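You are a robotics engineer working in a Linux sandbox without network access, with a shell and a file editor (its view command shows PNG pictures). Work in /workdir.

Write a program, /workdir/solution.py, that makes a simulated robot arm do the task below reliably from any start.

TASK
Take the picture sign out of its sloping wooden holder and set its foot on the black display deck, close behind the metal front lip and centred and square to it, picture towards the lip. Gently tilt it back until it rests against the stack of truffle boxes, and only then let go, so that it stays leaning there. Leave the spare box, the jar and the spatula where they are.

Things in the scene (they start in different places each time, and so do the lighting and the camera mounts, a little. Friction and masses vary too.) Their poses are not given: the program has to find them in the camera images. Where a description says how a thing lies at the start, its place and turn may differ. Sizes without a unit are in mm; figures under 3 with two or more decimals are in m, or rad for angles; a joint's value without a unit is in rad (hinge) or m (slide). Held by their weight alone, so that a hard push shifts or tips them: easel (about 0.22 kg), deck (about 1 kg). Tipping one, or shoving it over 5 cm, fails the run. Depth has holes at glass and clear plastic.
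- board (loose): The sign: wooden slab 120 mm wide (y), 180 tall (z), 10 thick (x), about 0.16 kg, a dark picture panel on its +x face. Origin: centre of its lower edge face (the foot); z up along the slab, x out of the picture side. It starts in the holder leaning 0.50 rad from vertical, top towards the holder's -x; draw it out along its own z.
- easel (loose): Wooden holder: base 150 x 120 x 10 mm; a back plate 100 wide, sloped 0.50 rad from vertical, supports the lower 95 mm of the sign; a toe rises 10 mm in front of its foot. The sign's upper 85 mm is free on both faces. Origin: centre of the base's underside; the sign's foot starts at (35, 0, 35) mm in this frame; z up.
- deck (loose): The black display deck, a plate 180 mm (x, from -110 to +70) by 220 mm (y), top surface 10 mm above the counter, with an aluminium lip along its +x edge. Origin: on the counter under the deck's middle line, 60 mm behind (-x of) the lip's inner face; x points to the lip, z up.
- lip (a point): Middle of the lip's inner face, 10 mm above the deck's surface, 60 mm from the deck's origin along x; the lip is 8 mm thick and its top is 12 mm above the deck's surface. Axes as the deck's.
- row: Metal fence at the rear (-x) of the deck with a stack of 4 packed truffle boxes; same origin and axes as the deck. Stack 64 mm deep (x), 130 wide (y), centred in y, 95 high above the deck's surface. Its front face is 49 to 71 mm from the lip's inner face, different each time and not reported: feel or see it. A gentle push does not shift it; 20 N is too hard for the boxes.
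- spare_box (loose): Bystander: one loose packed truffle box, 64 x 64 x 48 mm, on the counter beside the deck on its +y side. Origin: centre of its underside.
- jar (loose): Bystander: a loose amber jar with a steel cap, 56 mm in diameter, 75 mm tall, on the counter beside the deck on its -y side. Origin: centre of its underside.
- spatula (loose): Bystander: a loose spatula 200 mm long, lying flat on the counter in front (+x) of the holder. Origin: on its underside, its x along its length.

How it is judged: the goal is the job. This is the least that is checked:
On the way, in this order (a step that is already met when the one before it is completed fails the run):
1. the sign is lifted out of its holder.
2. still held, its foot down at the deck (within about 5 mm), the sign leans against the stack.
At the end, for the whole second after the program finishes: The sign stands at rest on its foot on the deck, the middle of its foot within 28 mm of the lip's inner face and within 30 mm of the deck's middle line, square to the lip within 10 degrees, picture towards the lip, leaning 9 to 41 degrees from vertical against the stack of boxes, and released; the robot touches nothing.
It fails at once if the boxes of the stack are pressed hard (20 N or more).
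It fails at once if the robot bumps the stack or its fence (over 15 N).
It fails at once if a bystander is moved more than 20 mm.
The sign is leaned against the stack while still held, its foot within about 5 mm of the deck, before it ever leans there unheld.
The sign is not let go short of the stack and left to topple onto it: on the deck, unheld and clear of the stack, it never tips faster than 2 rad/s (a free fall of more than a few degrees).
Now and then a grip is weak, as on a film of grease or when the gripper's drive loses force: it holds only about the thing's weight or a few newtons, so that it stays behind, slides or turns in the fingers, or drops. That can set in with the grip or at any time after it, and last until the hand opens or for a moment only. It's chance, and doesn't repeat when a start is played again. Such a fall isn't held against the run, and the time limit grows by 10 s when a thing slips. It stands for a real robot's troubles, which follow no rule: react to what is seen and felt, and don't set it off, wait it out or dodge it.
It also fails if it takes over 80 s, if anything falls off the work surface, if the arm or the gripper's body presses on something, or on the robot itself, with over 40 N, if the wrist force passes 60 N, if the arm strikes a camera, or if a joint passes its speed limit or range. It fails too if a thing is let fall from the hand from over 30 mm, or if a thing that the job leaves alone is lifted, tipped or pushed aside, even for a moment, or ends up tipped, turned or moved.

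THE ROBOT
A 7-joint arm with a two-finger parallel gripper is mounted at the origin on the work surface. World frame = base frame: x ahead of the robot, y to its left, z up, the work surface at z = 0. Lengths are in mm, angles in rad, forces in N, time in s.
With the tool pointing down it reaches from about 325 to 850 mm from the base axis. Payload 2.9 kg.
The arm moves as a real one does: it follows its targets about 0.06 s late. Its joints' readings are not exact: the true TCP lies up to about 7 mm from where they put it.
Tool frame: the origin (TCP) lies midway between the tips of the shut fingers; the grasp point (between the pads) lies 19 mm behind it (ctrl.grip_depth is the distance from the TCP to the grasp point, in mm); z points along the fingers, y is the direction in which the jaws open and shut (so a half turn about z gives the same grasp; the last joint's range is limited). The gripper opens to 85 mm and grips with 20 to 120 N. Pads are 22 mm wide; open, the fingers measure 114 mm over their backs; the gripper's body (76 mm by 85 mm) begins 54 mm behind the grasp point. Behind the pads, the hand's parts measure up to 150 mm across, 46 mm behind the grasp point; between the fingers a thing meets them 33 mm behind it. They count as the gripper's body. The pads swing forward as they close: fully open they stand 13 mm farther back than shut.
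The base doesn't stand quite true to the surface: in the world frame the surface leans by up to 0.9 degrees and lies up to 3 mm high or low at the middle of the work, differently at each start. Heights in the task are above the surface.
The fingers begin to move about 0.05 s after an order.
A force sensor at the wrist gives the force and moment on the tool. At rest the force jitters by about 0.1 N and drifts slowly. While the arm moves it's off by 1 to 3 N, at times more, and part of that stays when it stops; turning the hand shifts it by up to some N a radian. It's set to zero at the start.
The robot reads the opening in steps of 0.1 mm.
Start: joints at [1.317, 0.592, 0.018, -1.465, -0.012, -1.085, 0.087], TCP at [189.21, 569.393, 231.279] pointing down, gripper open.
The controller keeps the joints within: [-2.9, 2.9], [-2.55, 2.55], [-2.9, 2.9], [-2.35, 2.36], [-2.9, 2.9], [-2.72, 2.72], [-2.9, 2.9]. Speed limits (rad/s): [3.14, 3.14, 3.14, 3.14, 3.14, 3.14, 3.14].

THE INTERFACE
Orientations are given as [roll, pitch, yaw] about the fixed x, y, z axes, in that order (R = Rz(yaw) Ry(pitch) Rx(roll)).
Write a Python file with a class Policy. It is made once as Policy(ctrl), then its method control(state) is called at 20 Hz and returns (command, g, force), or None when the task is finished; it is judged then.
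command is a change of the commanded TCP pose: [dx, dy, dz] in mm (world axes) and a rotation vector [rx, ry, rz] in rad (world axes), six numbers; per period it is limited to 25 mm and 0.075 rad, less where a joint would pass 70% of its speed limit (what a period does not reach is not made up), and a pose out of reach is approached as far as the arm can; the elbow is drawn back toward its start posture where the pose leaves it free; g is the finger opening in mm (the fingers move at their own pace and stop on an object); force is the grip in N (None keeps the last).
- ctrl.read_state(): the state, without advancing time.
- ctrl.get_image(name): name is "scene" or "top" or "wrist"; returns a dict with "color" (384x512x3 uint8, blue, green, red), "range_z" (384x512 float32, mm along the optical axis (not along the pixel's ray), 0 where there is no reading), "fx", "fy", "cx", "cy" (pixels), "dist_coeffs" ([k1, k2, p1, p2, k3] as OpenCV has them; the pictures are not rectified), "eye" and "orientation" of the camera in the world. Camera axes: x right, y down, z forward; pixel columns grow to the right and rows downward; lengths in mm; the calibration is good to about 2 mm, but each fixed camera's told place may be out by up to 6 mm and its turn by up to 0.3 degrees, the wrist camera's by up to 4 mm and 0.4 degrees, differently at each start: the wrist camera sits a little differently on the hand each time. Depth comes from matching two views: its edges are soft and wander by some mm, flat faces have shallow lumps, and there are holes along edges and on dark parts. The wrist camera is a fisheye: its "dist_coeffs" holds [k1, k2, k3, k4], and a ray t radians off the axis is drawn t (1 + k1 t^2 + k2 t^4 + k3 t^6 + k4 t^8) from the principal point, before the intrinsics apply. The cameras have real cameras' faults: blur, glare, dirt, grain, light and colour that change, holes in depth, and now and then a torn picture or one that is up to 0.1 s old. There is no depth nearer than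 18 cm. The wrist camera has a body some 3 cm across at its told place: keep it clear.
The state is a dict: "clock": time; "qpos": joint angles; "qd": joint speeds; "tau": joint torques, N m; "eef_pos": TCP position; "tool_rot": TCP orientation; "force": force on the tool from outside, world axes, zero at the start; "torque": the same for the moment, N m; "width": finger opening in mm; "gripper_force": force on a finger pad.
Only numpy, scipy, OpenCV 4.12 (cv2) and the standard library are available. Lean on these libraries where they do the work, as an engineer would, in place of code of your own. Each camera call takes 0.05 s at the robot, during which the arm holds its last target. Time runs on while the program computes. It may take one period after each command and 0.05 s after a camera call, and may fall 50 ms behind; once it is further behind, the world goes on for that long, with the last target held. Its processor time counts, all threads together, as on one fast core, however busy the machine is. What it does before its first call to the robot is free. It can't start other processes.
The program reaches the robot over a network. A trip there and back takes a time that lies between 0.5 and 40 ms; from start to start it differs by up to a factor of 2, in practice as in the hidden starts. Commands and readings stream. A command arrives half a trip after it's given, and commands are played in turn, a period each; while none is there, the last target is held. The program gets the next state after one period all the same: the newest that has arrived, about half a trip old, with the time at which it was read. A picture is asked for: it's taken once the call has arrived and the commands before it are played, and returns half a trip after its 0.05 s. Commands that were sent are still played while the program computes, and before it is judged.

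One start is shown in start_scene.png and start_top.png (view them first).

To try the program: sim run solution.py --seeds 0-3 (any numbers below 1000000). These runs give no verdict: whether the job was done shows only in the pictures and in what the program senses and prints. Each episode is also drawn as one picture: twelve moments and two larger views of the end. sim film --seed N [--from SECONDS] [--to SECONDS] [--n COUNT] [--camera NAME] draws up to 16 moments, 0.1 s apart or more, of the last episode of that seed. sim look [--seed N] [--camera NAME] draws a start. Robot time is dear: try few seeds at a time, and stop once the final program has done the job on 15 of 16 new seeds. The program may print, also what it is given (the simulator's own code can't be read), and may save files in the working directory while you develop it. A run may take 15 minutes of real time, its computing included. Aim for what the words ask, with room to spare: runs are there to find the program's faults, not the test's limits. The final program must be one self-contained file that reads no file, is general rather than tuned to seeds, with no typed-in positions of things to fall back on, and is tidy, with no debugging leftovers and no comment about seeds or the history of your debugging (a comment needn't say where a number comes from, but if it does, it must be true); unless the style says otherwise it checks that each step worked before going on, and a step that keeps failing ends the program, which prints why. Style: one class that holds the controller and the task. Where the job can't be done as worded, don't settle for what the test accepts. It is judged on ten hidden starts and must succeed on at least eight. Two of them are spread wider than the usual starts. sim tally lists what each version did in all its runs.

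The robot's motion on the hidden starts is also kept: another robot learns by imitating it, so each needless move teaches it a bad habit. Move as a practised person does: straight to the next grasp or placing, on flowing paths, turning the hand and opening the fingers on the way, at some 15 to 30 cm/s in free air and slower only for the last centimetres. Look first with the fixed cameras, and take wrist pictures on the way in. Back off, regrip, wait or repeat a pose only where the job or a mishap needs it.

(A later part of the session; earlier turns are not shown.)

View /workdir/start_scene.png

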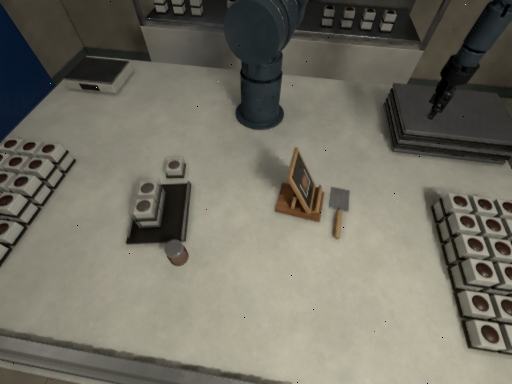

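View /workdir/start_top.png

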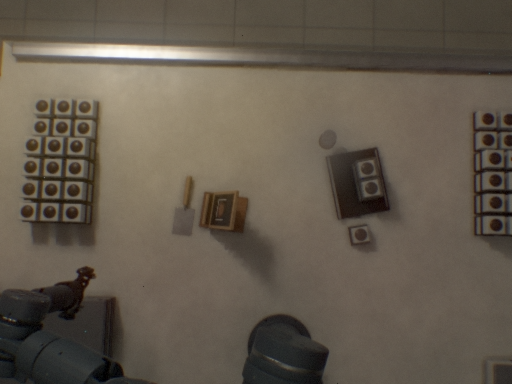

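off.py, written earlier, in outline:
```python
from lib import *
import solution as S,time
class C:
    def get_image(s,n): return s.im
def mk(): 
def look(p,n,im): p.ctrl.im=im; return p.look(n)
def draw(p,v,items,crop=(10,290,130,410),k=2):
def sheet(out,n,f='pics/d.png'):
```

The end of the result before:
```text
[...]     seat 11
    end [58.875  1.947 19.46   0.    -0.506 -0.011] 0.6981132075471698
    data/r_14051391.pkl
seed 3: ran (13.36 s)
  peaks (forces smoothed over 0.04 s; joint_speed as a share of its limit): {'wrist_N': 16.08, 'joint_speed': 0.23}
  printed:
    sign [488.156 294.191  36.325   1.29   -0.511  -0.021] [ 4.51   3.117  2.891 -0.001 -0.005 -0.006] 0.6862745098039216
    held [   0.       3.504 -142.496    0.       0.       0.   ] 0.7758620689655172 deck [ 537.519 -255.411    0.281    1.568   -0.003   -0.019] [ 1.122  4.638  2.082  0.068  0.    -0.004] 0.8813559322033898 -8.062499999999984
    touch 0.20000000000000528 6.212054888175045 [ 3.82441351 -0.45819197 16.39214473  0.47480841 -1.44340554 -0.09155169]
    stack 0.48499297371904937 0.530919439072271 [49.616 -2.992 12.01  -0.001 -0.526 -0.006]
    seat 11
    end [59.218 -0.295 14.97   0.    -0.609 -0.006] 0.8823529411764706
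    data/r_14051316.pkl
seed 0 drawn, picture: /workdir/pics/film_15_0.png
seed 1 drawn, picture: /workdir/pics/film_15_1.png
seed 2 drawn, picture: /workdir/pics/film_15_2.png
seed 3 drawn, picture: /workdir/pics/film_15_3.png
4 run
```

```bash
cd /workdir; cat > show.py <<'E'
from off import *
import sys
p=mk();out=[]
for f in sys.argv[1:]:
    log,pics,fits=pickle.load(open(f'data/r_{f}.pkl','rb'))
    for k,(i,n,im) in enumerate(pics):
        if n!='wrist' or i==0: continue
        v=look(p,n,im); crop=(40,300,140,380);K=2
        c=(255*(v['color']/255.)**.7).astype('u1')[crop[0]:crop[1],crop[2]:crop[3]]; c=cv2.resize(c,None,fx=K,fy=K,interpolation=cv2.INTER_CUBIC)
        for kk,pose,edges,(r,fo),eye in fits:
            if kk!=k: continue
            v['eye']=eye
            for a,b,*_ in edges:
                uv=(p.project(v,np.linspace(a,b,30)@p.axes(r).T+r[:3])-[crop[2],crop[0]]+.5)*K-.5
                for u in uv.round().astype(int):
                    if 0<=u[0]<c.shape[1] and 0<=u[1]<c.shape[0]: c[u[1],u[0]]=(0,255,0)
        cv2.putText(c,f'{f} {log[i][0]["clock"]:.1f}',(5,20),0,.6,(0,0,255),2);out.append(c)
sheet(out,4 if len(out)%3 else 3)
E
cat > tr.py <<'E'
from off import *
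import sys
np.set_printoptions(precision=2)
log,pics,fits=pickle.load(open(f'data/r_{sys.argv[1]}.pkl','rb'))
for i,(st,q,tag,g,L,h) in enumerate(log):
    if any(t==tag for t in sys.argv[2:]) or sys.argv[2]=='all': print(i,'%.2f'%st['clock'],tag[:12],'z %.1f l %.3f'%(h[2],-h[4]),(h-q)[:3],'%.3f'%(q[4]-h[4]),L,'%.1f %.0f'%(st['width'],st['gripper_force']))
E
python3 show.py 14052957 14050815 14051391 14051316; python3 tr.py 14050815 set_down lean_back let_go;  python3 tr.py 14052957 grasp set_down lean_back let_go
```

View /workdir/pics/d.png

View /workdir/pics/film_15_1.png

```text
126 6.56 set_down z 162.7 l 0.073 [ 0.27 -2.11  3.09] -0.010 [ 0.25  3.07 -2.42  0.04  0.12 -0.  ] 9.5 39
127 6.61 set_down z 161.9 l 0.073 [ 0.59 -1.61  2.99] -0.016 [-0.33  3.07 -2.74 -0.    0.2  -0.01] 9.5 39
128 6.66 set_down z 161.2 l 0.077 [ 0.71 -0.43  2.86] -0.017 [ 0.73  2.93 -2.08 -0.06  0.04 -0.01] 9.5 39
129 6.71 set_down z 159.8 l 0.082 [ 0.37 -0.31  2.11] -0.016 [-0.52  4.24 -0.95 -0.02  0.12 -0.  ] 9.5 39
130 6.76 set_down z 158.0 l 0.087 [-0.29 -0.48  0.97] -0.016 [-0.22  3.28 -1.91  0.04  0.15 -0.01] 9.5 39
131 6.81 set_down z 156.5 l 0.092 [-0.45 -0.38  0.12] -0.016 [ 0.35  3.11 -3.73  0.03  0.17 -0.01] 9.5 39
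132 6.86 set_down z 155.8 l 0.099 [-0.44 -0.15  0.13] -0.015 [ 0.79  2.64 -2.81  0.01  0.15 -0.01] 9.5 39
133 6.91 set_down z 155.6 l 0.104 [-0.29 -0.02  0.5 ] -0.014 [ 0.13  3.81 -2.71  0.05  0.15 -0.01] 9.5 39
134 6.96 set_down z 155.2 l 0.110 [0.34 0.01 0.83] -0.014 [ 0.75  3.52 -2.16 -0.    0.18 -0.01] 9.5 39
135 7.01 set_down z 154.8 l 0.115 [0.77 0.09 1.04] -0.014 [-0.29  3.27 -2.41 -0.    0.18 -0.01] 9.5 39
136 7.06 set_down z 154.2 l 0.120 [0.91 0.23 1.18] -0.013 [-0.31  2.98 -2.72  0.    0.19 -0.02] 9.5 39
137 7.11 set_down z 153.7 l 0.125 [0.89 0.39 1.27] -0.013 [ 0.83  3.27 -2.24  0.02  0.19 -0.01] 9.5 39
138 7.16 set_down z 153.1 l 0.131 [0.89 0.51 1.35] -0.013 [ 0.7   3.37 -2.88  0.01  0.2  -0.02] 9.5 39
139 7.21 set_down z 152.5 l 0.136 [0.94 0.59 1.42] -0.013 [-0.3   3.63 -2.81  0.01  0.21 -0.01] 9.5 39
140 7.26 set_down z 151.8 l 0.141 [0.99 0.65 1.49] -0.013 [-0.47  3.44 -2.68  0.02  0.21 -0.01] 9.5 39
141 7.31 set_down z 151.2 l 0.146 [1.02 0.7  1.54] -0.012 [-0.27  3.62 -2.17  0.02  0.22 -0.01] 9.5 39
142 7.36 set_down z 150.6 l 0.151 [1.04 0.74 1.58] -0.012 [-0.15  4.1  -2.05  0.01  0.23 -0.01] 9.5 39
143 7.41 set_down z 149.9 l 0.156 [1.05 0.77 1.61] -0.012 [-0.7   3.55 -2.2   0.01  0.25 -0.01] 9.5 39
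144 7.46 set_down z 149.2 l 0.161 [1.23 0.11 1.54] -0.007 [-0.32  3.07 -1.89  0.01  0.24 -0.01] 9.5 39
145 7.51 set_down z 148.5 l 0.166 [ 1.44 -0.66  1.43] -0.003 [-0.29  3.35 -1.89 -0.01  0.19 -0.01] 9.5 39
146 7.56 set_down z 147.6 l 0.167 [ 1.29 -1.73  1.11] -0.001 [-2.01  3.31 -2.68  0.    0.43 -0.01] 9.5 39
147 7.61 set_down z 147.2 l 0.168 [ 1.01 -1.33  1.33] -0.001 [-0.87  3.93 -1.45  0.29  0.34 -0.01] 9.5 40
148 7.66 set_down z 147.3 l 0.168 [ 1.46 -0.63  2.05] -0.000 [ 0.06  3.14 -1.33  0.05  0.2  -0.02] 9.5 39
149 7.71 set_down z 147.3 l 0.168 [ 1.44 -0.76  2.59] -0.000 [-0.09  2.48 -0.35  0.    0.15 -0.04] 9.5 40
150 7.76 lean_back z 147.2 l 0.168 [ 0.99  1.25 -0.61] -0.015 [-0.93  2.74  1.79  0.04  0.18 -0.02] 9.5 40
151 7.81 lean_back z 147.1 l 0.169 [ 0.72  3.87 -0.37] -0.030 [-0.43  3.94  4.01  0.43  0.43 -0.02] 9.5 40
152 7.86 lean_back z 147.4 l 0.177 [0.97 6.93 0.25] -0.036 [ 2.23  3.24 -3.69 -0.03  0.01 -0.02] 9.5 39
153 7.91 lean_back z 148.2 l 0.193 [1.13 6.94 1.48] -0.036 [ 0.18  2.69 -1.73 -0.09  0.21 -0.02] 9.5 39
154 7.96 lean_back z 148.3 l 0.207 [0.71 5.19 2.02] -0.036 [-0.26  2.92 -1.79  0.09  0.36 -0.01] 9.5 39
155 8.01 lean_back z 147.5 l 0.222 [0.93 4.27 1.67] -0.036 [-0.11  3.46 -2.    0.01  0.4  -0.01] 9.5 39
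156 8.06 lean_back z 146.4 l 0.237 [0.72 4.17 1.04] -0.036 [ 1.14  3.7  -3.22  0.03  0.36 -0.01] 9.5 39
157 8.11 lean_back z 145.5 l 0.253 [0.43 4.14 0.62] -0.035 [-0.49  3.07 -2.77  0.02  0.37 -0.02] 9.5 39
158 8.16 lean_back z 144.8 l 0.268 [0.25 4.11 0.45] -0.035 [-1.01  2.21 -2.45  0.02  0.36 -0.02] 9.5 39
159 8.21 lean_back z 144.2 l 0.283 [0.27 4.08 0.5 ] -0.035 [ 0.01  2.96 -3.59  0.05  0.32 -0.04] 9.5 39
160 8.26 lean_back z 143.7 l 0.298 [0.25 4.05 0.54] -0.035 [-0.85  3.73 -2.37  0.07  0.33 -0.03] 9.5 39
161 8.31 lean_back z 143.1 l 0.313 [0.23 4.01 0.59] -0.035 [ 0.3   3.75 -2.16  0.08  0.32 -0.04] 9.5 39
162 8.36 lean_back z 142.4 l 0.328 [0.29 3.74 0.56] -0.033 [-0.87  3.77 -2.48  0.09  0.35 -0.05] 9.5 39
163 8.41 lean_back z 141.8 l 0.343 [0.4  3.26 0.41] -0.030 [-0.69  2.46 -1.43  0.1   0.29 -0.04] 9.5 39
164 8.46 lean_back z 141.0 l 0.357 [0.46 2.58 0.14] -0.026 [-0.49  2.61 -0.96 -0.01  0.16 -0.07] 9.5 40
165 8.51 lean_back z 140.4 l 0.370 [ 0.52  2.04 -0.02] -0.022 [-0.66  2.58 -0.83 -0.03  0.16 -0.07] 9.5 40
166 8.56 lean_back z 139.9 l 0.381 [ 0.61  1.67 -0.14] -0.019 [-0.5   2.98 -1.67 -0.02  0.23 -0.06] 9.5 40
167 8.61 lean_back z 139.5 l 0.390 [ 0.66  1.39 -0.2 ] -0.017 [-0.34  2.81 -2.75  0.02  0.32 -0.06] 9.5 39
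168 8.66 lean_back z 139.2 l 0.398 [ 0.68  1.1  -0.17] -0.015 [-1.33  3.68 -3.25  0.05  0.49 -0.03] 9.5 39
169 8.71 lean_back z 139.1 l 0.404 [ 0.78  0.82 -0.05] -0.014 [-2.13  3.27 -3.24  0.04  0.61 -0.03] 9.5 39
170 8.76 lean_back z 139.0 l 0.410 [0.93 0.64 0.15] -0.012 [-1.78  2.74 -3.17  0.04  0.61 -0.03] 9.5 39
171 8.81 lean_back z 139.0 l 0.416 [1.06 0.61 0.39] -0.012 [-1.66  2.8  -3.03  0.04  0.61 -0.02] 9.5 39
172 8.86 lean_back z 139.0 l 0.420 [1.14 0.66 0.6 ] -0.012 [-1.95  3.51 -2.72  0.03  0.62 -0.03] 9.5 39
173 8.91 lean_back z 139.0 l 0.425 [1.21 0.8  0.82] -0.012 [-1.94  3.81 -3.55  0.03  0.62 -0.03] 9.5 39
174 8.96 lean_back z 138.9 l 0.429 [1.27 0.89 1.02] -0.012 [-1.47  3.57 -3.43  0.04  0.62 -0.03] 9.5 39
175 9.01 lean_back z 138.8 l 0.433 [1.29 0.9  1.13] -0.012 [-1.91  3.46 -3.66  0.03  0.63 -0.02] 9.5 39
176 9.06 lean_back z 138.5 l 0.438 [1.28 0.85 1.13] -0.012 [-2.21  2.74 -3.26  0.03  0.63 -0.02] 9.5 39
177 9.11 lean_back z 138.2 l 0.443 [1.25 0.78 1.08] -0.012 [-2.29  3.3  -2.9   0.04  0.64 -0.03] 9.5 39
178 9.16 lean_back z 137.8 l 0.447 [1.2  0.75 0.99] -0.011 [-1.75  3.17 -2.67  0.02  0.65 -0.03] 9.5 39
179 9.21 lean_back z 137.5 l 0.452 [1.15 0.72 0.91] -0.011 [-1.61  3.13 -2.64  0.04  0.66 -0.03] 9.5 39
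180 9.26 lean_back z 137.2 l 0.457 [1.12 0.7  0.86] -0.011 [-1.49  2.94 -3.    0.04  0.66 -0.03] 9.5 39
181 9.31 lean_back z 136.9 l 0.461 [1.11 0.68 0.83] -0.011 [-1.62  2.93 -3.52  0.03  0.67 -0.03] 9.5 39
182 9.36 lean_back z 136.6 l 0.466 [1.1  0.66 0.82] -0.011 [-2.14  3.43 -3.04  0.04  0.68 -0.02] 9.5 39
183 9.41 lean_back z 136.3 l 0.470 [1.11 0.64 0.83] -0.011 [-1.68  3.18 -3.58  0.04  0.68 -0.04] 9.5 39
184 9.46 lean_back z 136.1 l 0.475 [1.11 0.64 0.85] -0.011 [-2.06  3.11 -3.73  0.03  0.69 -0.03] 9.5 39
185 9.51 lean_back z 135.8 l 0.479 [1.12 0.64 0.87] -0.011 [-2.11  3.29 -3.23  0.03  0.7  -0.03] 9.5 39
186 9.56 lean_back z 135.6 l 0.484 [1.13 0.65 0.88] -0.011 [-1.57  2.67 -2.93  0.03  0.7  -0.02] 9.5 39
187 9.61 lean_back z 135.3 l 0.488 [1.13 0.69 0.9 ] -0.011 [-1.52  3.26 -3.03  0.04  0.59 -0.05] 9.5 39
188 9.66 lean_back z 135.1 l 0.494 [1.18 0.37 0.95] -0.006 [-0.06  3.35 -2.27  0.01  0.17 -0.05] 9.5 39
189 9.71 lean_back z 134.9 l 0.499 [1.27 0.09 0.93] -0.000 [ 2.17  2.68 -1.54  0.03 -0.24 -0.05] 9.5 39
190 9.76 lean_back z 134.3 l 0.502 [1.06 0.03 0.52] 0.003 [ 3.87  2.61 -1.25 -0.14 -0.77 -0.03] 9.5 39
191 9.81 lean_back z 134.0 l 0.502 [1.02 0.18 0.48] 0.003 [ 1.11  4.36 -3.11  0.26 -0.1  -0.05] 9.5 39
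192 9.86 lean_back z 134.3 l 0.501 [1.64 0.14 1.03] 0.002 [ 0.14  3.19 -3.21  0.07  0.17 -0.07] 9.5 39
193 9.91 lean_back z 134.4 l 0.501 [ 1.74 -0.04  1.33] 0.002 [ 0.57  3.07 -2.48 -0.05  0.02 -0.06] 9.5 39
194 9.96 lean_back z 134.2 l 0.501 [ 1.71 -0.03  1.34] 0.002 [-0.11  3.72 -2.79  0.07  0.17 -0.08] 9.5 39
195 10.01 lean_back z 134.2 l 0.501 [1.97 0.07 1.52] 0.002 [-1.52  3.5  -3.47  0.1   0.53 -0.06] 9.5 39
196 10.06 lean_back z 134.3 l 0.501 [2.33 0.07 1.87] 0.002 [-1.86  3.03 -3.04  0.03  0.65 -0.04] 9.5 39
197 10.11 lean_back z 134.3 l 0.501 [2.48 0.09 2.09] 0.002 [-1.96  3.5  -2.72  0.05  0.72 -0.03] 9.5 39
198 10.16 lean_back z 134.2 l 0.502 [2.58 0.3  2.19] 0.003 [-2.01  3.07 -2.45  0.02  0.68 -0.03] 9.5 39
199 10.21 lean_back z 133.5 l 0.502 [2.59 0.24 1.79] 0.002 [-2.13  3.04 -2.4   0.05  0.7  -0.05] 9.5 39
200 10.26 let_go z 133.0 l 0.502 [2.42 0.33 1.2 ] 0.002 [-0.49  1.87  3.09 -0.    0.12 -0.1 ] 9.5 40
201 10.31 let_go z 132.9 l 0.501 [2.22 0.16 1.11] 0.002 [ 0.84  1.27  4.22 -0.32 -0.35 -0.13] 9.5 40
202 10.36 let_go z 132.2 l 0.500 [1.64 0.03 0.47] 0.001 [-0.98  3.2  -0.66  0.07  0.44 -0.04] 15.5 0
76 3.95 grasp z 224.7 l 0.514 [-2.07 -7.49  7.93] 0.002 [-2.84 -3.61  0.87 -0.12  0.52 -0.05] 56.0 0
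77 4.06 grasp z 219.3 l 0.513 [-2.1  -7.87  8.51] 0.002 [-2.95 -3.53  2.37 -0.11  0.53 -0.05] 56.0 0
78 4.11 grasp z 218.5 l 0.509 [ -0.49 -11.51  14.08] -0.001 [-3.7  -3.79  4.82 -0.09  0.58 -0.05] 56.0 0
79 4.16 grasp z 214.7 l 0.507 [  1.38 -12.56  16.68] -0.003 [-5.87 -4.07  5.13 -0.15  0.57 -0.05] 56.0 0
80 4.21 grasp z 207.9 l 0.507 [  1.62 -11.1   16.33] -0.002 [-3.62 -5.1   3.38 -0.15  0.55 -0.06] 56.0 0
81 4.26 grasp z 200.9 l 0.508 [ 1.19 -9.42 15.76] -0.001 [-3.73 -4.04  3.09 -0.12  0.53 -0.05] 56.0 0
82 4.31 grasp z 194.6 l 0.508 [ 1.18 -8.82 15.92] -0.001 [-3.33 -3.8   1.66 -0.12  0.53 -0.04] 56.0 0
83 4.36 grasp z 188.3 l 0.507 [ 1.39 -8.73 15.81] -0.002 [-3.85 -3.58  1.73 -0.12  0.55 -0.05] 56.0 0
84 4.41 grasp z 182.2 l 0.507 [ 1.45 -7.96 14.48] -0.002 [-2.36 -2.99  1.58 -0.12  0.56 -0.04] 52.3 0
85 4.46 grasp z 177.0 l 0.506 [ 1.47 -6.51 12.43] -0.003 [-3.34 -4.58  1.07 -0.12  0.54 -0.05] 47.5 0
86 4.51 grasp z 172.8 l 0.505 [ 1.47 -4.72  9.88] -0.004 [-3.57 -4.14  1.5  -0.12  0.54 -0.04] 42.5 0
87 4.56 grasp z 169.6 l 0.504 [ 1.32 -3.74  8.29] -0.005 [-2.76 -4.46  0.59 -0.13  0.54 -0.04] 37.4 0
88 4.61 grasp z 167.6 l 0.504 [ 1.04 -2.78  6.3 ] -0.005 [-3.38 -3.3   1.9  -0.07  0.56 -0.04] 32.4 0
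89 4.66 grasp z 166.7 l 0.505 [ 1.45 -1.77  5.41] -0.004 [-4.38 -3.64  2.7  -0.09  0.59 -0.05] 27.5 0
90 4.71 grasp z 166.3 l 0.508 [2.1  0.42 4.95] -0.001 [-3.71 -3.49  3.25 -0.13  0.54 -0.05] 23.3 0
91 4.76 grasp z 165.7 l 0.509 [2.4  2.82 4.36] 0.000 [-3.78 -3.52  2.4  -0.12  0.55 -0.05] 19.3 0
92 4.81 grasp z 165.2 l 0.509 [2.63 4.38 3.88] -0.000 [-4.18 -3.35  2.6  -0.1   0.59 -0.04] 15.3 0
93 4.86 grasp z 164.7 l 0.508 [2.71 4.94 3.38] -0.001 [-4.17 -3.79  2.89 -0.12  0.65 -0.04] 11.3 0
94 4.91 grasp z 164.0 l 0.508 [2.62 5.51 2.69] -0.001 [-4.08 -4.27  2.53 -0.06  0.7  -0.03] 9.5 42
168 8.66 set_down z 174.9 l 0.096 [2.22 3.22 4.68] -0.006 [-5.53 -6.24 -2.18 -0.18  0.31 -0.07] 9.5 42
169 8.71 set_down z 174.1 l 0.097 [3.08 4.25 4.57] -0.010 [-4.69 -6.45 -0.37 -0.2   0.26 -0.06] 9.5 42
170 8.76 set_down z 173.0 l 0.100 [3.71 4.94 4.11] -0.012 [-3.12 -7.1  -0.67 -0.22  0.23 -0.06] 9.5 42
171 8.81 set_down z 170.7 l 0.101 [3.53 4.87 2.48] -0.016 [-3.89 -6.89 -0.99 -0.25  0.24 -0.07] 9.5 42
172 8.86 set_down z 167.2 l 0.102 [ 1.69  5.13 -0.36] -0.020 [-5.06 -5.97 -2.53 -0.24  0.31 -0.06] 9.5 42
173 8.91 set_down z 164.1 l 0.105 [-0.89  6.28 -2.83] -0.022 [-5.18 -5.39 -2.02 -0.1   0.3  -0.06] 9.5 42
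174 8.96 set_down z 163.0 l 0.110 [-1.84  6.92 -3.27] -0.022 [-5.02 -5.17 -2.16 -0.08  0.3  -0.06] 9.5 42
175 9.01 set_down z 163.6 l 0.117 [-0.96  6.7  -1.95] -0.020 [-4.48 -5.92 -0.83 -0.17  0.31 -0.06] 9.5 42
176 9.06 set_down z 164.8 l 0.125 [ 0.37  6.21 -0.12] -0.017 [-4.88 -5.52 -0.97 -0.2   0.3  -0.07] 9.5 42
177 9.11 set_down z 165.8 l 0.132 [1.39 5.52 1.59] -0.015 [-4.89 -5.6  -1.03 -0.19  0.32 -0.06] 9.5 42
178 9.16 set_down z 166.5 l 0.138 [2.16 4.9  2.93] -0.013 [-4.03 -6.53 -0.75 -0.21  0.32 -0.06] 9.5 42
179 9.21 set_down z 166.6 l 0.144 [2.54 4.52 3.69] -0.012 [-5.4  -5.94 -1.17 -0.21  0.34 -0.06] 9.5 42
180 9.26 set_down z 166.1 l 0.150 [2.63 4.33 3.97] -0.012 [-4.38 -6.08 -0.66 -0.19  0.33 -0.05] 9.5 42
181 9.31 set_down z 165.5 l 0.155 [2.65 4.09 4.01] -0.012 [-4.93 -6.22 -1.11 -0.18  0.35 -0.06] 9.5 42
182 9.36 set_down z 164.7 l 0.160 [2.71 3.82 3.94] -0.012 [-3.76 -6.14 -1.18 -0.2   0.34 -0.07] 9.5 42
183 9.41 set_down z 163.9 l 0.165 [2.75 3.59 3.85] -0.012 [-4.47 -5.71 -0.28 -0.18  0.37 -0.07] 9.5 42
184 9.46 set_down z 163.2 l 0.170 [2.8  3.41 3.8 ] -0.012 [-4.64 -6.09 -0.62 -0.18  0.37 -0.06] 9.5 42
185 9.51 set_down z 162.5 l 0.175 [2.87 3.23 3.8 ] -0.012 [-4.34 -5.87 -1.27 -0.2   0.38 -0.06] 9.5 42
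186 9.56 set_down z 161.8 l 0.180 [2.69 2.36 3.74] -0.007 [-4.2  -6.35 -0.98 -0.19  0.38 -0.06] 9.5 42
187 9.61 set_down z 161.2 l 0.184 [2.48 1.35 3.73] -0.003 [-4.27 -6.8  -0.33 -0.16  0.37 -0.06] 9.5 42
188 9.66 set_down z 160.9 l 0.185 [2.51 0.3  4.05] -0.002 [-5.93 -6.78 -0.5  -0.22  0.52 -0.06] 9.5 42
189 9.71 set_down z 160.8 l 0.185 [2.52 0.92 4.52] -0.001 [-4.53 -6.43 -1.2  -0.23  0.38 -0.06] 9.5 42
190 9.76 set_down z 160.7 l 0.186 [2.14 1.67 5.01] -0.001 [-4.59 -5.47 -1.1  -0.1   0.39 -0.06] 9.5 42
191 9.81 set_down z 161.0 l 0.187 [2.94 1.59 5.91] 0.000 [-4.42 -6.15 -0.61 -0.19  0.35 -0.07] 9.5 42
192 9.86 set_down z 161.1 l 0.188 [3.6  1.13 6.61] 0.001 [-5.13 -6.26 -0.62 -0.24  0.44 -0.07] 9.5 42
193 9.91 set_down z 161.0 l 0.189 [3.68 1.66 7.12] 0.002 [-4.52 -5.9  -1.   -0.2   0.4  -0.07] 9.5 42
194 9.96 set_down z 161.0 l 0.190 [3.67 2.44 7.77] 0.003 [-4.54 -5.61 -0.91 -0.15  0.37 -0.06] 9.5 42
195 10.01 set_down z 161.2 l 0.191 [4.04 2.57 8.51] 0.005 [-4.55 -5.59 -1.07 -0.17  0.4  -0.06] 9.5 42
196 10.06 set_down z 161.1 l 0.192 [4.53 2.42 9.08] 0.005 [-4.11 -6.35 -0.47 -0.21  0.43 -0.07] 9.5 42
197 10.11 set_down z 160.4 l 0.192 [4.65 2.81 8.97] 0.006 [-4.21 -6.24 -0.22 -0.2   0.35 -0.05] 9.5 42
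198 10.16 set_down z 158.8 l 0.192 [4.29 3.   7.95] 0.005 [-3.68 -5.36 -1.34 -0.15  0.37 -0.06] 9.5 42
199 10.21 lean_back z 157.8 l 0.191 [ 5.77  4.72 -0.53] -0.010 [-3.76 -5.58 10.19  0.5   0.3  -0.1 ] 9.5 44
200 10.26 lean_back z 157.6 l 0.192 [ 6.86  6.07 -0.46] -0.021 [-4.87 -7.35 22.68  0.08  0.47 -0.18] 9.5 46
201 10.31 lean_back z 157.5 l 0.199 [ 6.18  8.32 -0.27] -0.025 [ -1.27 -10.55  17.07  -0.96  -0.3   -0.14] 9.5 45
202 10.36 lean_back z 157.1 l 0.209 [ 4.76  7.76 -0.38] -0.024 [-1.   -6.95  9.11 -0.22 -1.   -0.17] 9.5 43
203 10.41 lean_back z 156.8 l 0.220 [ 4.4   5.88 -0.5 ] -0.022 [ 1.05 -4.32 10.92  0.28 -1.44 -0.13] 9.5 44
204 10.46 lean_back z 156.5 l 0.228 [ 4.04  4.21 -0.51] -0.021 [ 0.16 -5.93  9.15  0.14 -1.22 -0.15] 9.5 44
205 10.51 lean_back z 156.3 l 0.236 [ 3.88  3.66 -0.54] -0.019 [ 0.37 -6.11 10.81  0.13 -1.31 -0.16] 9.5 44
206 10.56 lean_back z 156.1 l 0.244 [ 3.77  3.57 -0.55] -0.017 [ 0.32 -6.31 10.36  0.01 -1.13 -0.16] 9.5 44
207 10.61 lean_back z 155.9 l 0.250 [ 3.74  3.4  -0.59] -0.016 [-0.32 -6.39 11.45  0.08 -1.11 -0.16] 9.5 44
208 10.66 lean_back z 155.7 l 0.256 [ 3.71  3.25 -0.63] -0.014 [ 0.04 -6.82 12.29  0.13 -1.16 -0.15] 9.5 44
209 10.71 lean_back z 155.6 l 0.261 [ 3.69  3.23 -0.63] -0.014 [ 0.12 -6.1  12.88  0.14 -1.12 -0.16] 9.5 44
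210 10.76 lean_back z 155.4 l 0.265 [ 3.7   3.25 -0.62] -0.014 [-0.23 -5.48 13.63  0.16 -1.09 -0.16] 9.5 44
211 10.81 lean_back z 155.3 l 0.269 [ 3.73  3.3  -0.61] -0.014 [-0.26 -5.61 13.88  0.16 -1.07 -0.17] 9.5 44
212 10.86 lean_back z 155.1 l 0.274 [ 3.74  3.32 -0.6 ] -0.014 [-0.01 -5.5  14.02  0.19 -1.07 -0.16] 9.5 44
213 10.91 lean_back z 154.9 l 0.278 [ 3.74  3.33 -0.59] -0.014 [ 0.37 -6.34 13.78  0.19 -1.09 -0.17] 9.5 44
214 10.96 lean_back z 154.8 l 0.283 [ 3.74  3.34 -0.58] -0.014 [ 0.48 -6.09 13.14  0.17 -1.09 -0.16] 9.5 44
215 11.01 lean_back z 154.6 l 0.287 [ 3.73  3.34 -0.57] -0.014 [ 0.31 -5.76 13.39  0.17 -1.11 -0.17] 9.5 44
216 11.06 lean_back z 154.5 l 0.292 [ 3.73  3.35 -0.56] -0.014 [ 0.52 -6.02 13.36  0.17 -1.12 -0.16] 9.5 44
217 11.11 lean_back z 154.3 l 0.297 [ 3.72  3.35 -0.55] -0.014 [-0.12 -5.54 13.09  0.17 -1.13 -0.16] 9.5 44
218 11.16 lean_back z 154.1 l 0.301 [ 3.72  3.35 -0.54] -0.014 [ 0.49 -4.8  12.84  0.16 -1.15 -0.15] 9.5 44
219 11.21 lean_back z 153.9 l 0.306 [ 3.71  3.36 -0.53] -0.014 [ 0.81 -5.06 12.43  0.16 -1.16 -0.15] 9.5 44
220 11.26 lean_back z 153.8 l 0.310 [ 3.71  3.36 -0.52] -0.014 [ 0.03 -5.37 13.3   0.17 -1.17 -0.15] 9.5 44
221 11.31 lean_back z 153.6 l 0.315 [ 3.71  3.36 -0.51] -0.014 [ 0.24 -5.4  13.01  0.16 -1.18 -0.15] 9.5 44
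222 11.36 lean_back z 153.4 l 0.319 [ 3.7   3.36 -0.5 ] -0.014 [ 0.47 -5.23 12.84  0.17 -1.19 -0.15] 9.5 44
223 11.41 lean_back z 153.2 l 0.324 [ 3.7   3.36 -0.5 ] -0.014 [ 0.2  -6.06 12.33  0.16 -1.22 -0.15] 9.5 44
224 11.46 lean_back z 153.0 l 0.328 [ 3.69  3.36 -0.49] -0.014 [ 0.67 -6.14 12.26  0.14 -1.22 -0.16] 9.5 44
225 11.51 lean_back z 152.8 l 0.333 [ 3.69  3.36 -0.48] -0.014 [ 0.73 -5.6  11.8   0.15 -1.25 -0.14] 9.5 44
226 11.56 lean_back z 152.6 l 0.337 [ 3.68  3.36 -0.47] -0.014 [ 0.84 -5.32 12.76  0.14 -1.25 -0.15] 9.5 44
227 11.61 lean_back z 152.4 l 0.342 [ 3.68  3.35 -0.46] -0.014 [ 0.73 -5.23 12.56  0.14 -1.27 -0.14] 9.5 44
228 11.66 lean_back z 152.2 l 0.346 [ 3.67  3.35 -0.45] -0.014 [ 0.95 -5.79 12.8   0.15 -1.27 -0.15] 9.5 44
229 11.71 lean_back z 152.0 l 0.351 [ 3.67  3.35 -0.45] -0.014 [ 1.06 -5.61 12.44  0.13 -1.29 -0.15] 9.5 44
230 11.76 lean_back z 151.8 l 0.355 [ 3.67  3.35 -0.44] -0.014 [ 0.99 -5.76 12.45  0.13 -1.29 -0.14] 9.5 44
231 11.81 lean_back z 151.6 l 0.360 [ 3.66  3.35 -0.43] -0.014 [ 1.06 -5.49 12.06  0.12 -1.3  -0.14] 9.5 44
232 11.86 lean_back z 151.4 l 0.364 [ 3.38  2.69 -0.41] -0.009 [ 1.15 -5.31 12.22  0.13 -1.33 -0.14] 9.5 44
233 11.91 lean_back z 151.3 l 0.369 [ 3.22  2.24 -0.3 ] -0.005 [ 4.49 -5.18  9.87  0.32 -1.79 -0.  ] 9.5 43
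234 11.96 lean_back z 151.3 l 0.370 [ 3.16  2.15 -0.1 ] -0.003 [ 3.96 -6.02  9.87  0.17 -1.59  0.02] 9.5 44
235 12.01 lean_back z 151.3 l 0.370 [3.08 2.19 0.16] -0.003 [ 1.77 -7.18  9.75 -0.15 -1.16 -0.03] 9.5 44
236 12.06 lean_back z 151.3 l 0.370 [3.08 2.03 0.37] -0.003 [ 3.44 -5.82 10.65  0.16 -1.47 -0.04] 9.5 44
237 12.11 lean_back z 151.3 l 0.371 [3.   2.03 0.62] -0.003 [ 1.88 -7.42  9.94 -0.22 -1.12 -0.05] 9.5 44
238 12.16 lean_back z 151.3 l 0.371 [2.96 1.93 0.85] -0.002 [ 2.38 -6.98 10.36 -0.18 -1.16 -0.01] 9.5 44
239 12.21 lean_back z 151.3 l 0.371 [2.9  1.89 1.09] -0.002 [ 1.4  -7.72 10.7  -0.37 -0.98 -0.03] 9.5 44
240 12.26 lean_back z 151.3 l 0.371 [2.81 1.84 1.33] -0.002 [ 1.33 -8.14 10.45 -0.44 -0.88 -0.03] 9.5 44
241 12.31 lean_back z 151.3 l 0.372 [2.78 1.76 1.56] -0.002 [ 1.1  -7.96 10.99 -0.47 -0.86 -0.03] 9.5 44
242 12.36 lean_back z 151.3 l 0.372 [2.7  1.72 1.8 ] -0.002 [ 0.55 -8.66 10.59 -0.6  -0.72 -0.03] 9.5 44
243 12.41 lean_back z 151.3 l 0.372 [2.65 1.65 2.03] -0.001 [ 0.37 -8.24 10.75 -0.64 -0.68 -0.04] 9.5 44
244 12.46 let_go z 151.3 l 0.372 [2.61 1.68 2.02] -0.001 [ 0.09 -8.58 11.17 -0.72 -0.59 -0.04] 9.5 44
245 12.51 let_go z 151.3 l 0.372 [2.57 1.72 2.02] -0.001 [ 0.21 -8.86 10.97 -0.77 -0.56 -0.05] 9.5 44
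246 12.56 let_go z 149.9 l 0.370 [0.72 1.21 0.67] -0.004 [-3.59 -5.18  1.23 -0.14  0.51 -0.06] 15.5 0
```

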